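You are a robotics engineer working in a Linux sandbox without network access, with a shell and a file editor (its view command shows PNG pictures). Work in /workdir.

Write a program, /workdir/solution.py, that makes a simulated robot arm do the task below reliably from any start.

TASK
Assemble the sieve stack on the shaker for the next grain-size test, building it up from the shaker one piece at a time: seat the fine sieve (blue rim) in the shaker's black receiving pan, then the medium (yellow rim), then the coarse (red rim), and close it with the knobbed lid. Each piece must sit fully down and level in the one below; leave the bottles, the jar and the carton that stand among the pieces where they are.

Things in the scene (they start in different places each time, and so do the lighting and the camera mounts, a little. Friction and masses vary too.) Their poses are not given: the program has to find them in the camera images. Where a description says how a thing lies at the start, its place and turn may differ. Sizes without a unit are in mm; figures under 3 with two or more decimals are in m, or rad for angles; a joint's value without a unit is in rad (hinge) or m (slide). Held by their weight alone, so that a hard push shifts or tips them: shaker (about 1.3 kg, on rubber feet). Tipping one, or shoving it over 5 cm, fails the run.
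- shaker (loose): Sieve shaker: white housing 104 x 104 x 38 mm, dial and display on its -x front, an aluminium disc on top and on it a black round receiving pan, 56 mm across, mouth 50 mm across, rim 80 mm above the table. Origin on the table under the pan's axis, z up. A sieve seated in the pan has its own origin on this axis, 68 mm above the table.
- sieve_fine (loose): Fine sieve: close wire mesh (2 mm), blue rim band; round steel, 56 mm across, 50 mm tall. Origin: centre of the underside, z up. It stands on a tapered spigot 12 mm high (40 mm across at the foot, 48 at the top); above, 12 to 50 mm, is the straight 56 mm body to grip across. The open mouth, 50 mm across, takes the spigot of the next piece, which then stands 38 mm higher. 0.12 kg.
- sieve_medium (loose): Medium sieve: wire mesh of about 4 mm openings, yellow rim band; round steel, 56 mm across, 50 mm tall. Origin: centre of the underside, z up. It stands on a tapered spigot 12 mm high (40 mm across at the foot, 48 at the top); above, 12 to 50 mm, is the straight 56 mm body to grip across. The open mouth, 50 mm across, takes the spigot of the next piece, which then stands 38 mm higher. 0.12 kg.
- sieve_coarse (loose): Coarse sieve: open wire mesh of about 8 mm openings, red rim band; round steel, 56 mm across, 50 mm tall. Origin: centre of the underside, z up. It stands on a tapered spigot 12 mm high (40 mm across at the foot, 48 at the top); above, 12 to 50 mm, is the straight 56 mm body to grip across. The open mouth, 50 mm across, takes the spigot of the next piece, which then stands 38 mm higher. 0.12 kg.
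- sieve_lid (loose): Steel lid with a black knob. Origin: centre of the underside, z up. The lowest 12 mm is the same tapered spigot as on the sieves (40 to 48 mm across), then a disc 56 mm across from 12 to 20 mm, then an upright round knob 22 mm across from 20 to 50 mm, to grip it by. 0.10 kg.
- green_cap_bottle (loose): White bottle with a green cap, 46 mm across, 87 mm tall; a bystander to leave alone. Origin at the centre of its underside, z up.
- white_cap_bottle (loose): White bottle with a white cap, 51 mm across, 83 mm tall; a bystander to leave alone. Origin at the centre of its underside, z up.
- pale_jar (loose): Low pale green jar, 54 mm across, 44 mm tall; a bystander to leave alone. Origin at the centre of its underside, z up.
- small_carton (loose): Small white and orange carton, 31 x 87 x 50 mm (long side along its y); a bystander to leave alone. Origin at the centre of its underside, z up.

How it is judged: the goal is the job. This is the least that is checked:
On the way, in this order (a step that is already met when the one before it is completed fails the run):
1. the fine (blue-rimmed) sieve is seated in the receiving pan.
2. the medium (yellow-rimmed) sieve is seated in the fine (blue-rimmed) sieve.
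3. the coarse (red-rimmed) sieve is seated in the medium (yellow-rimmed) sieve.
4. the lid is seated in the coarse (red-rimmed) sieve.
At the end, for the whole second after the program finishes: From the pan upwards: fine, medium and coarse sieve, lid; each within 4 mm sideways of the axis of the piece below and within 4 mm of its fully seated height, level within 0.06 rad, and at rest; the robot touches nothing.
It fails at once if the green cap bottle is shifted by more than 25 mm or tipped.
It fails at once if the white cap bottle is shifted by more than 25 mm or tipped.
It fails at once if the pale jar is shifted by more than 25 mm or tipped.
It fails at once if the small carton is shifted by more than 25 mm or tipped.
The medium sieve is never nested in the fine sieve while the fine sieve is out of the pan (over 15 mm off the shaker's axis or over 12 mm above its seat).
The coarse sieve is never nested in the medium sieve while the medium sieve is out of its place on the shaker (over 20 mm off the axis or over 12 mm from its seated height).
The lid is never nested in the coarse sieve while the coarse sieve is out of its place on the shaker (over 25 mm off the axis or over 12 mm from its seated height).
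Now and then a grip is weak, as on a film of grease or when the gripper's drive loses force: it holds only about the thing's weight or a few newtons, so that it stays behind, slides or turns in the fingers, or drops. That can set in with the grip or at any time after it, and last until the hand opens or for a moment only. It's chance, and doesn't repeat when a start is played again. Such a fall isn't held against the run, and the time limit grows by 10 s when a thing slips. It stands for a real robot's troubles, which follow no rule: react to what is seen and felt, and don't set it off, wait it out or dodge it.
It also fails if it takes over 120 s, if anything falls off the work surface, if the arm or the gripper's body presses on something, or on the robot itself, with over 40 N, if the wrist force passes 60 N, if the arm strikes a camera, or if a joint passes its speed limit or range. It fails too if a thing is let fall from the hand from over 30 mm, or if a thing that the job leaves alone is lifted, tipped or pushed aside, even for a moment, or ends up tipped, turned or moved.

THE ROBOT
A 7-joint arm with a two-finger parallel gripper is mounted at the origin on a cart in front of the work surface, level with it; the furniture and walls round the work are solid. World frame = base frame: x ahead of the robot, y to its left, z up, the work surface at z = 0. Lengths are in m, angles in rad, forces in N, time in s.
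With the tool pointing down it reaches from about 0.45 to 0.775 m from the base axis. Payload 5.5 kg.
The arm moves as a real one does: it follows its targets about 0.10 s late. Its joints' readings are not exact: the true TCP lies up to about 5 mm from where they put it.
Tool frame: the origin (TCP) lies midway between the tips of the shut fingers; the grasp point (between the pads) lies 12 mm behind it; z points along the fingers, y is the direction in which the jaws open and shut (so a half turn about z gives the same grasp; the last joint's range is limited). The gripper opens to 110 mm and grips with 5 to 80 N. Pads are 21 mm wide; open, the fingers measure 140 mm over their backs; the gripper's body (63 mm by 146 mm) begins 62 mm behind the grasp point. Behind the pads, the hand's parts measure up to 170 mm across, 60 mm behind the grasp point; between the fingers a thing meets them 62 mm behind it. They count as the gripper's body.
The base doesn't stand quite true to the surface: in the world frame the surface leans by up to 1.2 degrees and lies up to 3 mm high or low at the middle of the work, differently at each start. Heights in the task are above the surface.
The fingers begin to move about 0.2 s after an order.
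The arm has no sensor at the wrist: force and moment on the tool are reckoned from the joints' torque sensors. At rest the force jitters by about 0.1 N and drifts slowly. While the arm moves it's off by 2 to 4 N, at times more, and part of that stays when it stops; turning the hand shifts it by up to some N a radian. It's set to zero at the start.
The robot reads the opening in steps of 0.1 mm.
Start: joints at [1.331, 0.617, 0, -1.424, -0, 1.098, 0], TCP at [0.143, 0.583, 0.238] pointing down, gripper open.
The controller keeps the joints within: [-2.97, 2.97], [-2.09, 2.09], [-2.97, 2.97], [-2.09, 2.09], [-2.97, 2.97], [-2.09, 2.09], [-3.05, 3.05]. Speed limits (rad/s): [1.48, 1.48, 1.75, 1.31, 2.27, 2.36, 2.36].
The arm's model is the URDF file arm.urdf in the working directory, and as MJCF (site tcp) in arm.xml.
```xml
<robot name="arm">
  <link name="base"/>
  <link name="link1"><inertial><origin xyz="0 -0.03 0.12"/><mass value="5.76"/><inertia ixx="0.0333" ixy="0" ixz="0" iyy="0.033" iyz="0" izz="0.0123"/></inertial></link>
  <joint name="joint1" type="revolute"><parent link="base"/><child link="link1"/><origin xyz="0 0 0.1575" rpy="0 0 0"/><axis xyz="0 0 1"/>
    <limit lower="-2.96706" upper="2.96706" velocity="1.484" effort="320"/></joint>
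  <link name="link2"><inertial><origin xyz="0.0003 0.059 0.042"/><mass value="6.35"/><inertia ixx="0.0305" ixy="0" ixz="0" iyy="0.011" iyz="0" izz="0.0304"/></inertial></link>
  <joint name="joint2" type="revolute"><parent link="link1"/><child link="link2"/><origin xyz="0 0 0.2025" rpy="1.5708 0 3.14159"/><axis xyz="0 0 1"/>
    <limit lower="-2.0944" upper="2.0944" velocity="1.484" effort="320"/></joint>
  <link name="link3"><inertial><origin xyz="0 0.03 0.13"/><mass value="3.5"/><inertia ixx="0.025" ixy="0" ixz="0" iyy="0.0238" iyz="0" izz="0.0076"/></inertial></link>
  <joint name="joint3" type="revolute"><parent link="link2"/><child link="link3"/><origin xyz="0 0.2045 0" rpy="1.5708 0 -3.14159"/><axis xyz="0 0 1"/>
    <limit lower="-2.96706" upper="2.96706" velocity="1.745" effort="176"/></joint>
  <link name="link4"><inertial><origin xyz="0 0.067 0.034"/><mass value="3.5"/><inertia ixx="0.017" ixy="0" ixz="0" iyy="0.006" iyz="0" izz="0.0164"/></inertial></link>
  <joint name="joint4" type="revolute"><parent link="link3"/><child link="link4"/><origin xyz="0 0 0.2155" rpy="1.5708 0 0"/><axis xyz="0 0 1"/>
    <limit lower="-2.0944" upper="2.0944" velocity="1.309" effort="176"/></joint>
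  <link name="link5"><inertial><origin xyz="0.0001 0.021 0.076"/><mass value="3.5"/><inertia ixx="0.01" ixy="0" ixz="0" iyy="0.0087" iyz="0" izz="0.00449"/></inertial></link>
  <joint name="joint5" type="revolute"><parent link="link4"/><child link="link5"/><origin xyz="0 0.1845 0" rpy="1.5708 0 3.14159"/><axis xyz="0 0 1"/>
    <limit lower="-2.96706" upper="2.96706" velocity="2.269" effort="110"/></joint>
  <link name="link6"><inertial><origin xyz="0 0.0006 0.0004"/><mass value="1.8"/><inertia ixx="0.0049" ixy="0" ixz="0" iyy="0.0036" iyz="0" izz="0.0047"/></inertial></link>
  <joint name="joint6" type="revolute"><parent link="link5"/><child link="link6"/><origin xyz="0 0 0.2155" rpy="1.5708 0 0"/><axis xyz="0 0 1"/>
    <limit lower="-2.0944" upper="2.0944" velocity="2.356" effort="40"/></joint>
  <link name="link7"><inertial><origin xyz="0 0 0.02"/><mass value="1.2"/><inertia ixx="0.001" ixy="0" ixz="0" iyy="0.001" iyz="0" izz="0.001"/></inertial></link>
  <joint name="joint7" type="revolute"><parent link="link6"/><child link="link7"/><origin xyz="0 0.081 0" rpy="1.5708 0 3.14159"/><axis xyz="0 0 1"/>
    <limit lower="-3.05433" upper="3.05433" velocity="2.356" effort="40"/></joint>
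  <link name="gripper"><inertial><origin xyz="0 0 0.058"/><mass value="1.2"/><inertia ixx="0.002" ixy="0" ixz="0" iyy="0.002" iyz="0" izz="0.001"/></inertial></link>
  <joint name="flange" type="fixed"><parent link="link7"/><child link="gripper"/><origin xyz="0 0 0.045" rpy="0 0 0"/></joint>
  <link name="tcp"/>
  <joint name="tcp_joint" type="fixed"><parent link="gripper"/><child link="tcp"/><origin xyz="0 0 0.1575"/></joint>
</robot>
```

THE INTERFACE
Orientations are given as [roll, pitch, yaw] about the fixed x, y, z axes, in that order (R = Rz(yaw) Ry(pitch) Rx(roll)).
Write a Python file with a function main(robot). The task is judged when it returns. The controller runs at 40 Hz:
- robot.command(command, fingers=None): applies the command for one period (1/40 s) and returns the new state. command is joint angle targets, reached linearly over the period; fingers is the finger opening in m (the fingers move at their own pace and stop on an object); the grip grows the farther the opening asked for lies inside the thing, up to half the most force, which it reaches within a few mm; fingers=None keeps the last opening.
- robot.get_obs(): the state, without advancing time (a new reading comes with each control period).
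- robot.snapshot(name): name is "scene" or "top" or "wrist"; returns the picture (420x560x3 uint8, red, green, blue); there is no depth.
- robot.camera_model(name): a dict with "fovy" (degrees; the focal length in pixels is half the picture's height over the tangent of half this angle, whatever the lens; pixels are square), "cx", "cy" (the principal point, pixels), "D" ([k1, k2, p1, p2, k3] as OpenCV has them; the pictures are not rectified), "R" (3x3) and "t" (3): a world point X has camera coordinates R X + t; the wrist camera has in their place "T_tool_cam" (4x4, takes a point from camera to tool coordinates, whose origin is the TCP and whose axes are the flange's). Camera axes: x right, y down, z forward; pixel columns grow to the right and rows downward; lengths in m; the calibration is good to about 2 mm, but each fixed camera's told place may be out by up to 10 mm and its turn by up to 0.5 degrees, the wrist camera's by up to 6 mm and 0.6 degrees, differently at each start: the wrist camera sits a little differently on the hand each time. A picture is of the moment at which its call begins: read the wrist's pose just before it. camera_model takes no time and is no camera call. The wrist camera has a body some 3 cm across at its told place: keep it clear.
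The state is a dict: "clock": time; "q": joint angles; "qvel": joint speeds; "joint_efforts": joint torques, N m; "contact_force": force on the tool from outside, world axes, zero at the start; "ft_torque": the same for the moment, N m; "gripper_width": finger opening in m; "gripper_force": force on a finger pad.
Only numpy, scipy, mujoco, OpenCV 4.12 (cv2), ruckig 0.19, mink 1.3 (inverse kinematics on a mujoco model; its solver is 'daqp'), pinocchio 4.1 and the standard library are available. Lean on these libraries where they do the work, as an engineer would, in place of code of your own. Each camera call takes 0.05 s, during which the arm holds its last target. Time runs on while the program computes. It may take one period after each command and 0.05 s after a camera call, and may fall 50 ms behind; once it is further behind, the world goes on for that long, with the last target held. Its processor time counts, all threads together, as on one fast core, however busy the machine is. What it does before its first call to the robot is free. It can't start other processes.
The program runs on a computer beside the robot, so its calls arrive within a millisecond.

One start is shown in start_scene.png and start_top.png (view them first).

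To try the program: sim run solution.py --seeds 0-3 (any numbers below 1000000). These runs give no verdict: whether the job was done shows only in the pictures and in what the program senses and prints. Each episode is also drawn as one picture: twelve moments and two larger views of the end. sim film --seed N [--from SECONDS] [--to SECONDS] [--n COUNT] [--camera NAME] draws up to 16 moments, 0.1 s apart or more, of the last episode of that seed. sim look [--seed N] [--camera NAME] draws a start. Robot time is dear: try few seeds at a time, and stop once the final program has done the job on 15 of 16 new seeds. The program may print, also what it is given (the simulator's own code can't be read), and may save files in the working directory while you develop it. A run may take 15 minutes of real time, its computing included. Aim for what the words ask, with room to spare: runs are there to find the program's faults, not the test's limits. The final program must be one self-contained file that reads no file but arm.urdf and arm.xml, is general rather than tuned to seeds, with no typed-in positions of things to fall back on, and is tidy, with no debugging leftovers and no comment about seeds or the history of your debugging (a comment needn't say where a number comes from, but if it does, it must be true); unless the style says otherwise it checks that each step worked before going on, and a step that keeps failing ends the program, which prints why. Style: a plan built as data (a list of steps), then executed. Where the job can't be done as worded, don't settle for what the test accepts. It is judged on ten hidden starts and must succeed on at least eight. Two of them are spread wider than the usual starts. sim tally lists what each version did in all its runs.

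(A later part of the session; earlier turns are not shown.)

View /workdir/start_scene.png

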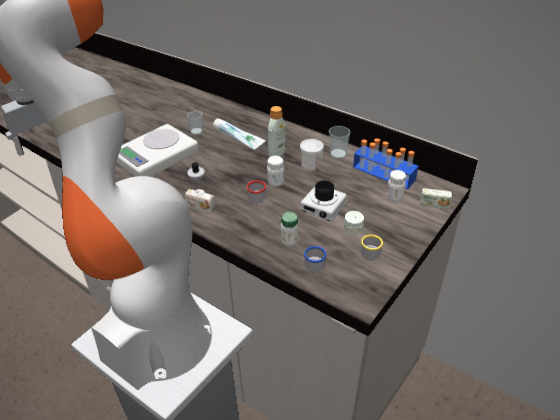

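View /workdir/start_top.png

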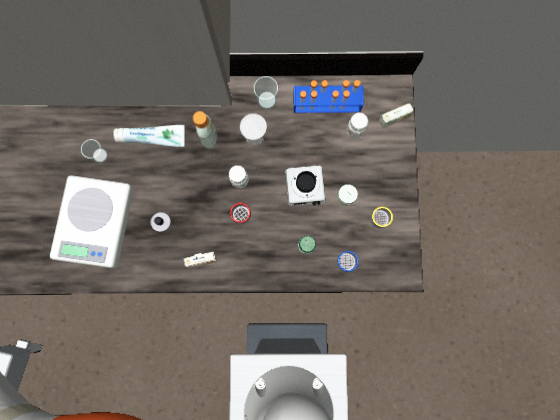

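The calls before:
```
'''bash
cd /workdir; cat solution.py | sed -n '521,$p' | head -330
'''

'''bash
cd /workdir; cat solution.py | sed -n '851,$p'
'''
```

```text
    bare = (warmth > -0.11) & (warmth < 0.35) & (np.abs(tint) < 0.07)
    return (bare & (g < 1.7 * np.median(g[sample]))).astype(np.uint8)


# ---------------------------------------------------------------- world model

class HeightMap:
    """Upper bound on the height of whatever stands on the bench within the arm's reach."""
    CELL, ORIGIN, SHAPE = 0.004, (0.30, -0.44), (240, 145)
    LEVELS = np.arange(0.01, 0.185, 0.01)

    def __init__(self):
        rows, columns = np.indices(self.SHAPE)
        self.xy = np.dstack([columns, rows]) * self.CELL + self.ORIGIN
        self.free = np.zeros((len(self.LEVELS), *self.SHAPE), np.uint8)

    def carve(self, matrix, bare):
        """Space through which a camera sees bare bench is free."""
        for free, z in zip(self.free, self.LEVELS):
            layer = np.array([[self.CELL, 0, self.ORIGIN[0]], [0, self.CELL, self.ORIGIN[1]],
                              [0, 0, z], [0, 0, 1]])
            free |= cv2.warpPerspective(bare, matrix @ layer, self.SHAPE[::-1],
                                        flags=cv2.WARP_INVERSE_MAP | cv2.INTER_NEAREST)

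    def heights(self):
        solid = self.free == 0
        solid &= solid[self.LEVELS < 0.095].any(0)
        heights = (solid * self.LEVELS[:, None, None]).max(0).astype(np.float32)
        return cv2.morphologyEx(heights, cv2.MORPH_OPEN, np.ones((2, 2)))

    def within(self, position, radius):
        return np.linalg.norm(self.xy - position[:2], axis=2) < radius


class Obstacles:
    """Whatever the hand must keep clear of, as heights over the cells of a HeightMap."""

    def __init__(self, grid, heights):
        self.grid, self.heights = grid, heights
        self.columns = np.c_[grid.xy[heights > 0], heights[heights > 0]]
        self.padded = self.tallest_within(0.004)

    def tallest_within(self, radius):
        size = 2 * round(radius / self.grid.CELL) + 1
        return cv2.dilate(self.heights, cv2.getStructuringElement(cv2.MORPH_ELLIPSE, (size, size)))

    def floor(self, opening, load=0.0):
        """Lowest safe TCP height over each cell, with a load hanging below the fingertips."""
        under_fingers = self.tallest_within(max(opening / 2 + 0.02, RADIUS + 0.012))
        return np.maximum(under_fingers + load + 0.018, self.tallest_within(0.096) - 0.06)

    def value_at(self, floor, xy):
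        cells = ((xy - self.grid.ORIGIN) / self.grid.CELL).round().astype(int)
        cells = cells.clip(0, (floor.shape[1] - 1, floor.shape[0] - 1))
        return floor[cells[..., 1], cells[..., 0]]

    def along(self, floor, start, end):
        """The floor's values along the hand's path; start and end broadcast against each other."""
        shares = np.linspace(0, 1, 120)[:, None]
        return self.value_at(floor, between(start[..., None, :2], end[..., None, :2], shares))

    def passing_height(self, start, end, opening, load=0.0):
        return min(float(self.along(self.floor(opening, load), start, end).max()), CEILING)

    def clear(self, poses, points):
        """Whether these points of the hand stay above everything, at poses of any tilt."""
        for p in poses:
            placed = apply(hand_frame(p), points)
            if np.any(placed[:, 2] < self.value_at(self.padded, placed[:, :2]) + 0.004):
                return False
        return True

    def clearances(self, p, opening):
        """Distance from each box of the upright hand to the nearest column."""
        near = self.columns[np.linalg.norm(self.columns[:, :2] - p[:2], axis=1) < 0.13]
        points = apply(np.linalg.inv(hand_frame(p)), near)
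        boxes = hand_boxes(opening)
        gaps = np.maximum(boxes[:, None, 0] - points, points - boxes[:, None, 1]).clip(0)
        gaps[..., 2] = (points[:, 2] - boxes[:, None, 1, 2]).clip(0)
        return np.linalg.norm(gaps, axis=2).min(1, initial=1.0)


# ---------------------------------------------------------------- the job

class Assembler:
    def __init__(self, robot, kinematics):
        self.arm = Arm(robot, kinematics)
        self.wrist = Camera(robot, "wrist")
        self.told_mount = self.wrist.mount
        self.fixed_views = [(camera, camera.take())
                            for camera in (Camera(robot, "top"), Camera(robot, "scene"))]
        self.scan_views = []
        self.sightings = {}
        self.place = {}       # origin of each part
        self.stack = [PAN]
        self.map = self.clutter = self.work_area = None
        self.grip_width = self.as_gripped = self.last_held = None

    def say(self, text):
        print(f"{self.arm.state['clock']:6.1f} s  {text}")

    # ---- seeing

    def look(self):
        self.arm.settle()
        q = self.arm.robot.get_obs()["q"]
        return View(self.wrist.take(), q)

    def camera_frame(self, view):
        return np.linalg.solve(self.arm.bench, self.arm.kin.forward(view.q) @ self.wrist.mount)

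    def sight(self, view, part, z=0.0):
        camera = self.camera_frame(view)
        for pixels in outlines(view.image, part.colour):
            if part.colour == "black" and not on_bright_metal(view.image, pixels):
                continue
            sighting = fit_upright(view, self.wrist.rays(pixels), camera, part, z)
            if sighting:
                yield sighting

    def sight_near(self, view, part, position, tolerance):
        for sighting in self.sight(view, part, position[2]):
            if np.linalg.norm(sighting.position - position) < tolerance:
                return sighting
        return None

    def ground_point(self, view, pixel, z):
        camera = self.camera_frame(view)
        ray = camera[:3, :3] @ self.wrist.rays([pixel])[0]
        return camera[:3, 3] + ray * (z - camera[2, 3]) / ray[2]

    def marks(self, view, part, z):
        """Outlines of the part's colour and about its size, with their places if at height z."""
        for pixels in outlines(view.image, part.colour):
            position = self.ground_point(view, (pixels.max(0) + pixels.min(0)) / 2, z)
            distance = np.linalg.norm(position - self.camera_frame(view)[:3, 3])
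            size = cv2.minEnclosingCircle(pixels.astype(np.float32))[1] * distance / self.wrist.K[0, 0]
            if (0.7 * part.cylinder[0] < size < part.cylinder[0] + 0.013
                    and (part.colour != "black" or on_bright_metal(view.image, pixels, 0.45))):
                yield pixels, position

    def sight_lying(self, view, part):
        """Middle of a piece that lies on its side, and the heading of its top end."""
        for body, mark in lying_shapes(view.image, part):
            middle = self.ground_point(view, body.mean(0), RADIUS)
            top = self.ground_point(view, mark.mean(0), 0.015 if part is LID else 0.04)
            print("DBG lying", middle.round(3), (top-middle).round(3), len(body), len(mark))
            if 0.012 < np.linalg.norm((top - middle)[:2]) < 0.035 and self.is_vacant(middle):
                yield middle, azimuth(top - middle)

    def is_vacant(self, position):
        """Whether nothing known, other than the shaker's low housing, stands there."""
        obstacles = self.obstacles()
        return (REACH[0] - 0.04 < np.hypot(*position[:2]) < REACH[1] + 0.04
                and obstacles.value_at(obstacles.heights, position[:2]) < 0.047)

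    def adjust(self):
        """Fit camera mount, bench plane, joint offsets and the parts' places to all sightings."""
        spread = np.r_[4, 4, 4, 7, 7, 7, 5, 14, 14, np.full(7, 3)]      # mm and mrad

        def adopt(x):
            x = x / 1000
            self.wrist.mount = self.told_mount @ transform(x[:3], x[3:6])
            self.arm.bench = transform((0.55, 0, x[6]), (x[7], x[8], 0)) @ transform((-0.55, 0, 0))
            self.arm.kin.offset = x[9:16]
            self.place = dict(zip(PARTS, x[16:].reshape(-1, 3)))

        def errors(x):
            adopt(x)
            terms = [x[:16] / spread, x[18::3] / 0.7]
            for part, origin in self.place.items():
                for seen in self.sightings[part]:
                    camera = self.camera_frame(seen.view)
                    camera[:3, 3] -= origin
                    error = outline_errors(seen.rays, camera, part.cylinder)
                    terms.append((error - error.mean()) / (0.0007 * np.sqrt(len(error))))
            return np.concatenate(terms)

        start = np.concatenate([np.zeros(16)] + [[*self.place[p][:2] * 1000, 0] for p in PARTS])
        fit = least_squares(errors, start, method="lm", ftol=1e-3)
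        adopt(fit.x)
        self.arm.pose[:3] = self.arm.measured_frame()[:3, 3]
        print("DBG adjust", fit.x[:16].round(1).tolist(), round(fit.cost,1), [len(self.sightings[p]) for p in PARTS])

    def register(self, camera, image):
        """A fixed camera's projection matrix, shifted so that the sieves' rims fall into place."""
        matrix = camera.K @ np.linalg.solve(camera.mount, self.arm.bench)[:3]
        rim = np.array([0.0265 * direction(a) for a in np.arange(32) * np.pi / 16]) + FINE.top * UP
        shifts = np.mgrid[-14:14.5:0.5, -14:14.5:0.5].reshape(2, -1).T
        match = 0
        for part in (FINE, MEDIUM, COARSE):
            pixels = (project(matrix, self.place[part] + rim) + shifts[:, None]).astype(np.float32)
            match += cv2.remap(colour_score(image, part.colour).clip(0, 1.5), pixels, None,
                               cv2.INTER_LINEAR).mean(1)
        du, dv = shifts[match.argmax()]
        return np.array([[1, 0, du], [0, 1, dv], [0, 0, 1]]) @ matrix if match.max() > 1 else None

    def wrist_matrix(self, view):
        return self.wrist.K @ np.linalg.inv(self.camera_frame(view))[:3]

    def build_map(self):
        """Map everything on the bench but the pieces, which are tracked by their places."""
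        self.map = HeightMap()
        for view in self.scan_views:
            bare = bench_mask(view.image, UPPER_PICTURE)
            bare = cv2.morphologyEx(bare, cv2.MORPH_OPEN, np.ones((7, 7)))
            bare[305:] = bare[225:, :170] = bare[225:, 390:] = 0     # the hand itself
            self.map.carve(self.wrist_matrix(view), bare)
        for camera, image in self.fixed_views:
            matrix = self.register(camera, image)
            if matrix is None:
                continue
            ground = self.map.xy[20:-20:3, 10:-10:3].reshape(-1, 2)
            u, v = project(matrix, np.c_[ground, np.zeros(len(ground))]).astype(int).T
            bare = bench_mask(image, (v.clip(0, HEIGHT - 1), u.clip(0, WIDTH - 1)))
            self.map.carve(matrix, cv2.erode(bare, np.ones((3, 3))))
        clutter = self.map.heights()
        for part in PIECES:
            clutter[self.map.within(self.place[part], RADIUS + 0.008)] = 0
        _, labels, stats, _ = cv2.connectedComponentsWithStats((clutter > 0).astype(np.uint8))
        clutter = np.where(stats[labels, cv2.CC_STAT_AREA] * (labels > 0) < 20, 0, clutter.clip(0.05))
        housing = self.map.within(self.place[PAN], 0.07)
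        clutter[housing] = clutter[housing].clip(0, 0.045)
        self.clutter = cv2.dilate(clutter, cv2.getStructuringElement(cv2.MORPH_CROSS, (3, 3)))

    def obstacles(self, without=None, cap=None):
        heights = self.clutter.clip(0, cap)
        for part, origin in self.place.items():
            if part is not without:
                covered = self.map.within(origin, RADIUS + 0.002)
                heights[covered] = heights[covered].clip(origin[2] + part.top)
        return Obstacles(self.map, heights)

    def pose_in_hand(self, part):
        """The held piece's apparent (tool x, slide, turn), or None if it is not to be seen."""
        image = self.look().image
        nominal = np.linalg.solve(self.wrist.mount, held_frame(part, (0, 0, 0)))
        if part is LID:
            cylinder, spread = (RADIUS, 0.02, 0.02), (0.0002, 0.02, 0.003)
            candidates = lid_edge(image, self.wrist.K @ nominal[:3])
        else:
            cylinder, spread = part.cylinder, (0.005, 0.02, 0.3)
            candidates = outlines(image, part.colour)
        for pixels in candidates:
            if part is not LID:     # leave out where the hand's body cuts the rim off
                pixels = pixels[pixels[:, 1] < pixels[:, 1].max() - 5]
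            rays = self.wrist.rays(pixels)

            def errors(slip):
                camera = np.linalg.solve(held_frame(part, slip), self.wrist.mount)
                return np.r_[outline_errors(rays, camera, cylinder), 0.002 * slip / spread]

            slip, kept = robust_fit(errors, np.zeros(3), 0.005)
            if kept.mean() > 0.65 and np.abs(slip[:2]).max() < 0.03:
                return slip
        return None

    def slip_in_hand(self, part):
        """How the held piece has shifted since it was gripped."""
        now = self.pose_in_hand(part)
        if now is None:
            raise StepFailed(f"the {part.name} is not to be seen in the fingers")
        if np.any(np.abs(now - self.as_gripped) > SLIP_LIMIT / 2): print("DBG slip", ((now - self.as_gripped)*1000).round(1))
        return now - self.as_gripped

    # ---- moving

    def travel(self, goal):
        """Take the empty hand up, across and down to the goal."""
        arm = self.arm
        height = self.obstacles().passing_height(arm.pose, goal, FULL_OPEN)
        if arm.pose[2] < height - 0.003:
            arm.move(at_height(arm.pose, height))
        arm.opening = FULL_OPEN
        if goal[2] < height - 0.003:
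            arm.move(at_height(goal, height))
        arm.move(goal)

    def look_down_on(self, origin, top, heading, height, lean=0.0):
        """A view from over a part, the fingertips `height` above its top or as low as is safe."""
        tilt = lean * direction(heading)[:2]
        camera = hand_frame(pose((0, 0, 0), heading, tilt)) @ self.wrist.mount
        position = origin - camera[:3, 3] + 0.025 * direction(heading)
        position[:2] *= np.clip(np.hypot(*position[:2]), *REACH) / np.hypot(*position[:2])
        safe = self.obstacles().passing_height(position, position, FULL_OPEN)
        position[2] = min(max(origin[2] + top + height, safe + 0.08 * abs(lean)), CEILING)
        self.travel(pose(position, heading, tilt))
        return self.look()

    def best_heading(self, position, opening, without):
        """The heading at which the hand has most room, and the least turn if there is a choice.

        The map overstates heights, so only what lies under the tallest bystander's height can
        rule a heading out; the rest is avoided as far as possible.
        """
        certain, possible = self.obstacles(without, TALLEST_BYSTANDER), self.obstacles(without)
        bearings = azimuth(position), azimuth(self.place[PAN])
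        options = []
        for heading in np.arange(max(bearings) - WRIST_TURN, min(bearings) + WRIST_TURN, 0.08):
            room = certain.clearances(pose(position, heading), opening).min()
            spare = possible.clearances(pose(position, heading), opening)
            merit = min(room, 0.015) + min(spare.min(), 0.015) + 0.3 * spare.clip(0, 0.03).mean()
            if room > 0.002:
                options.append((merit - 0.001 * abs(heading - self.arm.pose[3]), heading, room, spare.min()))
        if not options:
            raise StepFailed(f"no room for the hand at {position.round(3)}")
        if max(options)[3] < 0.015: print("DBG heading", np.round(max(options)[1:], 3))
        return max(options)[1]

    def usable(self, points):
        """Those of the (x, y) points that are within reach and surely over the bench."""
        (low, high), reach = self.work_area, np.linalg.norm(points, axis=1)
        return points[np.all((points > low) & (points < high), axis=1)
                      & (reach > REACH[0]) & (reach < REACH[1])]

    def low_route(self, part):
        """Legs (x, y, TCP height) to beside the shaker, round obstacles rather than over them."""
        start, axis = self.arm.pose[:2], self.place[PAN][:2]
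        distance = np.linalg.norm(start - axis)
        if distance < STANDOFF + 0.03:
            return []
        obstacles = self.obstacles(part)
        floor = obstacles.floor(part.grip_width, part.grip_height)

        def cost(a, b):
            height = obstacles.along(floor, a, b).max(-1)
            length = np.linalg.norm(a - b, axis=-1)
            return length + (height - floor.min()) * (2 + 25 * length) + 0.06 * (length > 0)

        ring = np.array([direction(a)[:2] for a in np.arange(24) * np.pi / 12])
```

```text
        ends = np.vstack([axis + (start - axis) * STANDOFF / distance, self.usable(axis + STANDOFF * ring)])
        vias = np.vstack([start, self.usable(self.map.xy[::6, ::6].reshape(-1, 2))])
        total = cost(start, vias)[:, None] + cost(vias[:, None], ends)
        via, end = np.unravel_index(total.argmin(), total.shape)
        corners = [start, vias[via], ends[end]] if via else [start, ends[end]]
        return [(*b, obstacles.along(floor, a, b).max()) for a, b in zip(corners, corners[1:])]

    def grip_failing(self):
        state = self.arm.state
        return state["gripper_force"] < 33 or abs(state["gripper_width"] - self.grip_width) > 0.003

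    def holding(self):
        state = self.arm.state
        return self.grip_width is not None and state["gripper_width"] > self.arm.opening + 0.004

    def move_loaded(self, goal, speed=0.25):
        if not self.arm.move(goal, speed, 0.8, self.grip_failing):
            raise StepFailed("the grip gave way")

    def close_on(self, grasp, width, speed):
        """Come straight down round something of that width and grip it."""
        arm = self.arm
        arm.opening = width + JAW_ROOM
        arm.wait(0.2 if arm.pose[2] > grasp[2] + 0.07 else 0.4)      # the fingers narrow first
        arm.move(at_height(grasp, grasp[2] + 0.036))
        if arm.feel_down(grasp, speed, 7.0):
            raise StepFailed("the hand touched something on its way down")
        arm.set_fingers(width - 0.01)

    def let_go(self, part):
        self.arm.set_fingers(part.grip_width + JAW_ROOM)
        self.grip_width = None

    # ---- steps

    def survey(self):
        """Scan the bench, find every part and map the rest."""
        shift = 0.025 * (len(self.scan_views) // len(SCAN))     # a repeated scan takes fresh views
        for viewpoint in SCAN:
            self.arm.move(viewpoint - pose((0, shift, 0), 0))
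            self.scan_views.append(self.look())
        for part in PARTS:
            seen = [s for view in self.scan_views for s in self.sight(view, part)]
            groups = [[b for b in seen if np.linalg.norm(a.position - b.position) < 0.025]
                      for a in seen]
            if not groups:
                raise StepFailed(f"the {part.name} is not to be seen")
            self.sightings[part] = max(groups, key=len)
            self.place[part] = np.mean([s.position for s in self.sightings[part]], axis=0)
        self.adjust()
        self.build_map()
        places = np.array(list(self.place.values()))[:, :2]
        self.work_area = places.min(0) - 0.01, places.max(0) + (0.1, 0.01)

    def calibrate(self):
        """Look at the pan from near and far, turned and leaning, to pin down the camera's mount."""
        ahead, seen = azimuth(self.place[PAN]), []
        for turn, height, lean in ((-1.5, 0.04, 0), (0, 0.12, 0.3), (0, 0.12, -0.3), (1.5, 0.04, 0)):
            view = self.look_down_on(self.place[PAN], PAN.top, ahead + turn, height, lean)
            seen += filter(None, [self.sight_near(view, PAN, self.place[PAN], 0.015)])
        if len(seen) < 3:
            raise StepFailed("the pan is not where the scan put it")
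        self.sightings[PAN] += seen
        self.adjust()

    def pick(self, part):
        arm = self.arm
        if part not in self.place:
            self.search(part)
        grasp = self.place[part] + part.grip_height * UP
        heading = self.best_heading(grasp, part.grip_width + JAW_ROOM, part)
        view = self.look_down_on(self.place[part], part.top, heading, 0.055)
        sighting = self.sight_near(view, part, self.place[part], 0.02)
        if not sighting:
            raise StepFailed(f"the {part.name} is not where it was")
        self.place[part] = sighting.position
        grasp = pose(sighting.position + part.grip_height * UP, heading)
        height = self.obstacles().passing_height(arm.pose, grasp, FULL_OPEN)
        self.travel(at_height(grasp, max(height, arm.pose[2])))
        self.close_on(grasp, part.grip_width, 0.06)
        self.grip_width, self.as_gripped = arm.state["gripper_width"], np.zeros(3)
        if abs(self.grip_width - part.grip_width) > 0.003:
            raise StepFailed(f"the fingers closed to {self.grip_width * 1000:.0f} mm")
        self.as_gripped = self.slip_in_hand(part)

    def carry(self, part):
        """Bring the piece to the shaker low over bare bench, so that a drop does no harm."""
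        arm = self.arm
        route = self.low_route(part)
        for x, y, height in route:
            if abs(arm.pose[2] - height) > 0.003:
                self.move_loaded(at_height(arm.pose, height))
            self.move_loaded(pose((x, y, height), arm.pose[3]))
        seat = self.seat_position()
        load = part.grip_height + 0.012     # clears the stack even if the piece slides to the fingertips
        height = self.obstacles(part).passing_height(arm.pose, seat, part.grip_width, load)
        self.move_loaded(at_height(arm.pose, height))
        if np.any(np.abs(self.slip_in_hand(part)) > SLIP_LIMIT):
            raise StepFailed(f"the {part.name} has shifted in the fingers")
        heading = self.best_heading(seat + part.grip_height * UP, part.grip_width + JAW_ROOM, self.stack[-1])
        arm.move(pose((*seat[:2], height), heading), 0.3, 1.0)

    def seat_position(self):
        below = self.stack[-1]
        return self.place[below] + (below.top - SPIGOT) * UP

    def lower_and_release(self, part, spot, slip, feel_from):
        """Stand the held piece upright on the spot, feeling for contact over the last stretch."""
        arm, heading = self.arm, self.arm.pose[3]
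        goal = pose((0, 0, 0), heading, leaning(heading, -slip[2]))
        goal[:3] = spot - (hand_frame(goal) @ held_frame(part, slip))[:3, 3]

        def above(gap):
            return at_height(goal, min(arm.pose[2], goal[2] + gap))

        arm.move(above(CEILING), 0.25, 0.8)
        arm.move(above(0.045), 0.25, 0.8)
        arm.move(above(feel_from), 0.05, 0.8, self.grip_failing)
        touched = arm.feel_down(above(0.003), 0.014, 3.0) or arm.feel_down(above(-0.005), 0.005, 2.5)
        early = arm.pose[2] - goal[2]
        print(f"DBG touch {early*1000:.1f}", end="; ")
        if spot[2] > 0.01 and not self.grip_failing():      # a weak grip yields unfelt
            if not touched:
                raise StepFailed("no seat was felt under it")
            if early > 0.0035 and early - (self.slip_in_hand(part) - slip)[1] > 0.0035:
                raise StepFailed(f"it caught {early * 1000:.0f} mm above the seat")
        self.let_go(part)
        self.place[part] = spot
        arm.move(pose((*arm.pose[:2], spot[2] + part.top + 0.025), heading))

    def insert(self, part):
        if not self.holding():
            raise StepFailed(f"the {part.name} has dropped")
        slip = self.slip_in_hand(part)
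        if np.any(np.abs(slip) > (0.008, 0.016, 0.3)):
            raise StepFailed(f"the {part.name} hangs askew in the fingers")
        if np.all(np.abs(slip) < SLIP_LIMIT):
            slip = np.zeros(3)
        self.lower_and_release(part, self.seat_position(), slip, SPIGOT + 0.004)

    def confirm(self, part):
        seat = self.seat_position()
        view = self.look_down_on(seat, part.top, self.arm.pose[3], 0.03)
        sighting = self.sight_near(view, part, seat, SEATED_WITHIN)
        if not sighting:
            raise StepFailed(f"the {part.name} is not seated")
        print("DBG seated", ((sighting.position-seat)*1000).round(1), round((sighting.oversize)*1000,2))
        self.place[part] = sighting.position
        self.stack.append(part)

    # ---- recovery

    def recover(self, part):
        """Empty the hand and find out how things stand, so that the plan can resume."""
        arm = self.arm
        arm.wait(0.15)
        near_stack = (np.linalg.norm(arm.pose[:2] - self.place[PAN][:2]) < STANDOFF - 0.01
                      and arm.pose[2] > PAN.top)
        if not (self.holding() and self.put_down(part)):
            if self.grip_width is not None:
                self.let_go(part)
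            self.last_held = np.array([*arm.pose[:2], 0.0])
            self.place.pop(part, None)
            arm.move(at_height(arm.pose, np.clip(arm.pose[2] + 0.03, 0.12, CEILING)))
        if near_stack and not self.inspect_stack(part):
            if part in self.place or not self.rescue_leaning(part, self.seat_position() + 0.055 * UP):
                raise GiveUp("the stack is in disorder")

    def free_spots(self, part, near):
        """Places with room for the piece and the hand, nearest first."""
        obstacles = self.obstacles(part)
        spots = np.vstack([near[:2], self.usable(self.map.xy[::4, ::4].reshape(-1, 2))])
        spots = spots[obstacles.value_at(obstacles.floor(0.08), spots) < part.grip_height]
        if not len(spots):
            raise GiveUp(f"there is no room to put the {part.name} down")
        spots = spots[np.argsort(np.linalg.norm(spots - near[:2], axis=1))]
        return np.c_[spots, np.zeros(len(spots))]

    def put_down(self, part):
        """Set the held piece back where it stood, or on the nearest bare bench; False if it fell."""
        arm, spot = self.arm, self.place[part]
        moved = np.linalg.norm(arm.pose[:2] - spot[:2]) > 0.005 or spot[2] > 0.003
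        if not moved and arm.pose[2] < part.grip_height + 0.004:
            self.let_go(part)
            arm.move(at_height(arm.pose, part.top + 0.025))
            return True
        seen = self.pose_in_hand(part)
        slip = np.array([0, 0.015, 0]) if seen is None else seen - self.as_gripped
        if moved:
            spot = self.free_spots(part, arm.pose)[0]
        if np.linalg.norm(arm.pose[:2] - spot[:2]) > 0.005:
            load = part.grip_height + slip[1]
            height = self.obstacles(part).passing_height(arm.pose, spot, part.grip_width, load)
            arm.move(at_height(arm.pose, max(arm.pose[2], height)), 0.25, 0.8)
            arm.move(pose((*spot[:2], arm.pose[2]), arm.pose[3]), 0.25, 0.8)
        if not self.holding():
            return False
        self.lower_and_release(part, spot, slip, 0.012)
        return True

    def inspect_stack(self, part):
        """See which piece tops the stack now; returns False if none shows upright and in place."""
        seats = {**{piece: self.place[piece] for piece in self.stack}, part: self.seat_position()}
        view = self.look_down_on(seats[part], part.top, self.arm.pose[3], 0.03)
        for level, top in reversed(list(enumerate(seats))):
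            sighting = self.sight_near(view, top, seats[top], SEATED_WITHIN if top is part else 0.02)
            if sighting:
                for piece in self.stack:
                    del self.place[piece]
                self.stack = list(seats)[:level + 1]
                for piece in self.stack:
                    self.place[piece] = seats[piece] + sighting.position - seats[top]
                return True
        return False

    def search(self, part):
        """Find a dropped piece: first under where it was last held, then further off."""
        viewpoints = sorted(SCAN[1:], key=lambda p: np.linalg.norm(p[:2] - self.last_held[:2]))
        tried = []
        for viewpoint in [None, *viewpoints[:7]]:
            if viewpoint is None:
                view = self.look_down_on(self.last_held, 0, self.arm.pose[3], 0.24)
            else:
                self.travel(viewpoint)
                view = self.look()
            for sighting in self.sight(view, part):
                self.place[part] = sighting.position
                return
            traces = [middle for middle, _ in self.sight_lying(view, part)]
            traces += [spot for _, spot in self.marks(view, part, 0.05) if self.is_vacant(spot)]
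            for trace in traces:
                if all(np.linalg.norm((trace - other)[:2]) > 0.04 for other in tried):
                    tried.append(trace)
                    if self.examine(part, trace):
                        return
        raise GiveUp(f"the {part.name} was dropped and is not to be found in a pose to grip it in")

    def examine(self, part, position):
        """Take a close look at what may be the piece, and stand it up if it lies on its side."""
        view = self.look_down_on(position, 0, azimuth(position) + self.wrist_turn(), 0.15)
        for sighting in self.sight(view, part):
            self.place[part] = sighting.position
            return True
        for middle, heading in self.sight_lying(view, part):
            if np.linalg.norm((middle - position)[:2]) < 0.045:
                grip, tilt = (0.016, LID_LYING) if part is LID else (0.027, np.pi / 2)
                self.stand_up(part, Fallen(middle, grip, 2 * RADIUS, heading, tilt))
                return True
        return self.rescue_leaning(part, position)

    def wrist_turn(self):
        return np.clip(self.arm.pose[3] - azimuth(self.arm.pose), -2.3, 2.3)

    def rescue_leaning(self, part, position):
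        """Stand up a piece that leans with its top near the position; False if there is none."""
        heading, looks = azimuth(position) + self.wrist_turn(), []
        for side in ((0, 0), (0.015, 0.04), (0.015, -0.04)):
            over = position + side[0] * direction(heading) + side[1] * direction(heading + np.pi / 2)
            view = self.look_down_on(over, 0, heading, 0.07)
            near = [pixels for pixels, spot in self.marks(view, part, position[2])
                    if np.linalg.norm(spot - position) < 0.055]
            if near:
                pixels = max(near, key=lambda p: np.ptp(p, axis=0).prod())
                looks.append((self.camera_frame(view), self.wrist.rays(pixels)))
        fit = fit_leaning(looks, part) if len(looks) > 1 else None
        if fit:
            origin, tilt = fit
            grip, axis = part.grip_height + 0.009, tilted_up(tilt)
            self.stand_up(part, Fallen(origin + grip * axis, grip, part.grip_width, azimuth(axis),
                                       np.linalg.norm(tilt)))
        return fit is not None

    def stand_up(self, part, fallen):
        """Grip a fallen piece, swing it nearly upright and let it rock onto its foot on the bench."""
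        arm = self.arm
        (level, tilted, grasp), (lifted, swung, release), spot = self.plan_stand_up(part, fallen)
        self.say(f"standing the {part.name} up")
        self.travel(level)
        arm.move(tilted)
        self.close_on(grasp, fallen.width, 0.03)
        for waypoint in (lifted, swung, at_height(release, release[2] + 0.012)):
            arm.move(waypoint, 0.3, 1.0)
        arm.feel_down(release, 0.012, 3.0)
        arm.set_fingers(fallen.width + JAW_ROOM)
        arm.move(swung)
        arm.move(pose(swung[:3], swung[3]))
        self.place[part] = spot

    def plan_stand_up(self, part, fallen):
        """Poses for stand_up: the swing is shared between the grip's tilt and the release's."""
        left = 0.0 if fallen.tilt < 1 else 0.6 if part is LID else 0.32      # to be rocked out
        swing = fallen.tilt - left
        release_height = fallen.grip * np.cos(left) + 0.02 * np.sin(left) - 0.002
        obstacles, points = self.obstacles(part), hand_points(fallen.width + JAW_ROOM)
        spots = self.free_spots(part, fallen.middle)[::5]
        hover = np.clip(fallen.middle[2] + 0.06, 0.2, CEILING)
        heights = sorted({hover, np.clip(fallen.middle[2] + 0.06, 0.14, CEILING)})

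        def holding_at(point, heading, tilt):
            return pose(point - 0.007 * tilted_up(tilt), heading, tilt)

        def releases(grasp, lean):
            for spot, turn in product(spots, sorted(np.arange(-4.5, 4.6, 0.5), key=abs)):
                heading, tilt = grasp[3] + turn, leaning(fallen.heading + turn, lean - swing)
                wrist = spot + 0.28 * tilted_up(tilt)
                if 0.42 < np.hypot(*wrist[:2]) < 0.76 and abs(heading - azimuth(spot)) < 2.4:
                    release = holding_at(spot + release_height * UP, heading, tilt)
                    if obstacles.clear([release], points):
                        yield release, spot - fallen.grip * np.sin(left) * direction(fallen.heading + turn)

        bearing = azimuth(fallen.middle)
        options = [(share * swing, bearing + wrap(fallen.heading + side - bearing))
                   for share in (0.55, 0.7, 0.42, 0.3, 0.15, 0.0) for side in (0, np.pi)]
        for lean, heading in options:
            grasp = holding_at(fallen.middle, heading, leaning(fallen.heading, lean))
            approach = [pose((*grasp[:2], hover), heading), at_height(grasp, hover), grasp]
            if not (obstacles.clear([grasp], points) and self.arm.can_follow(approach)):
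                continue
            for (release, spot), height in product(islice(releases(grasp, lean), 8), heights):
                start, end = at_height(grasp, height), at_height(release, height)
                way = between(start, end, np.linspace(0, 1, 12)[:, None])
                if (obstacles.clear(way - pose(0.03 * UP, 0), points)       # with the piece hanging below
                        and self.arm.can_follow([*approach, start, end, release, end,
                                                 pose(end[:3], end[3])])):
                    print("DBG standup", lean, heading, spot, height)
                    return approach, (start, end, release), spot
        raise GiveUp(f"the hand cannot get at the fallen {part.name}")


@dataclass(frozen=True)
class Step:
    title: str
    action: object
    part: Part = None


PLAN = [Step("scan the bench", Assembler.survey), Step("calibrate on the pan", Assembler.calibrate)]
for piece in PIECES:
    PLAN += [Step(f"pick up the {piece.name}", Assembler.pick, piece),
             Step(f"carry the {piece.name} over the stack", Assembler.carry, piece),
             Step(f"lower the {piece.name} into its seat", Assembler.insert, piece),
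             Step(f"check that the {piece.name} is seated", Assembler.confirm, piece)]


def execute(job, plan):
    """Run the steps in order; after a failure, recover and go on with the lowest missing piece."""
    failures, index = Counter(), 0
    while index < len(plan):
        step = plan[index]
        try:
            step.action(job, *filter(None, [step.part]))
            index += 1
        except StepFailed as failure:
            job.say(f"could not {step.title}: {failure}")
            failures[step.part] += 1
            if failures[step.part] > (RETRIES if step.part else 1):
                raise GiveUp(f"too many failures, the last in trying to {step.title}") from failure
            if step.part:
                job.recover(step.part)
                index = next((i for i, s in enumerate(plan) if s.part and s.part not in job.stack),
                             len(plan))


def main(robot):
    kinematics = Kinematics()
    job = Assembler(robot, kinematics)
    try:
        execute(job, PLAN)
        job.say("the stack is complete")
    except (GiveUp, StepFailed) as failure:
        job.say(f"giving up: {failure}")
```

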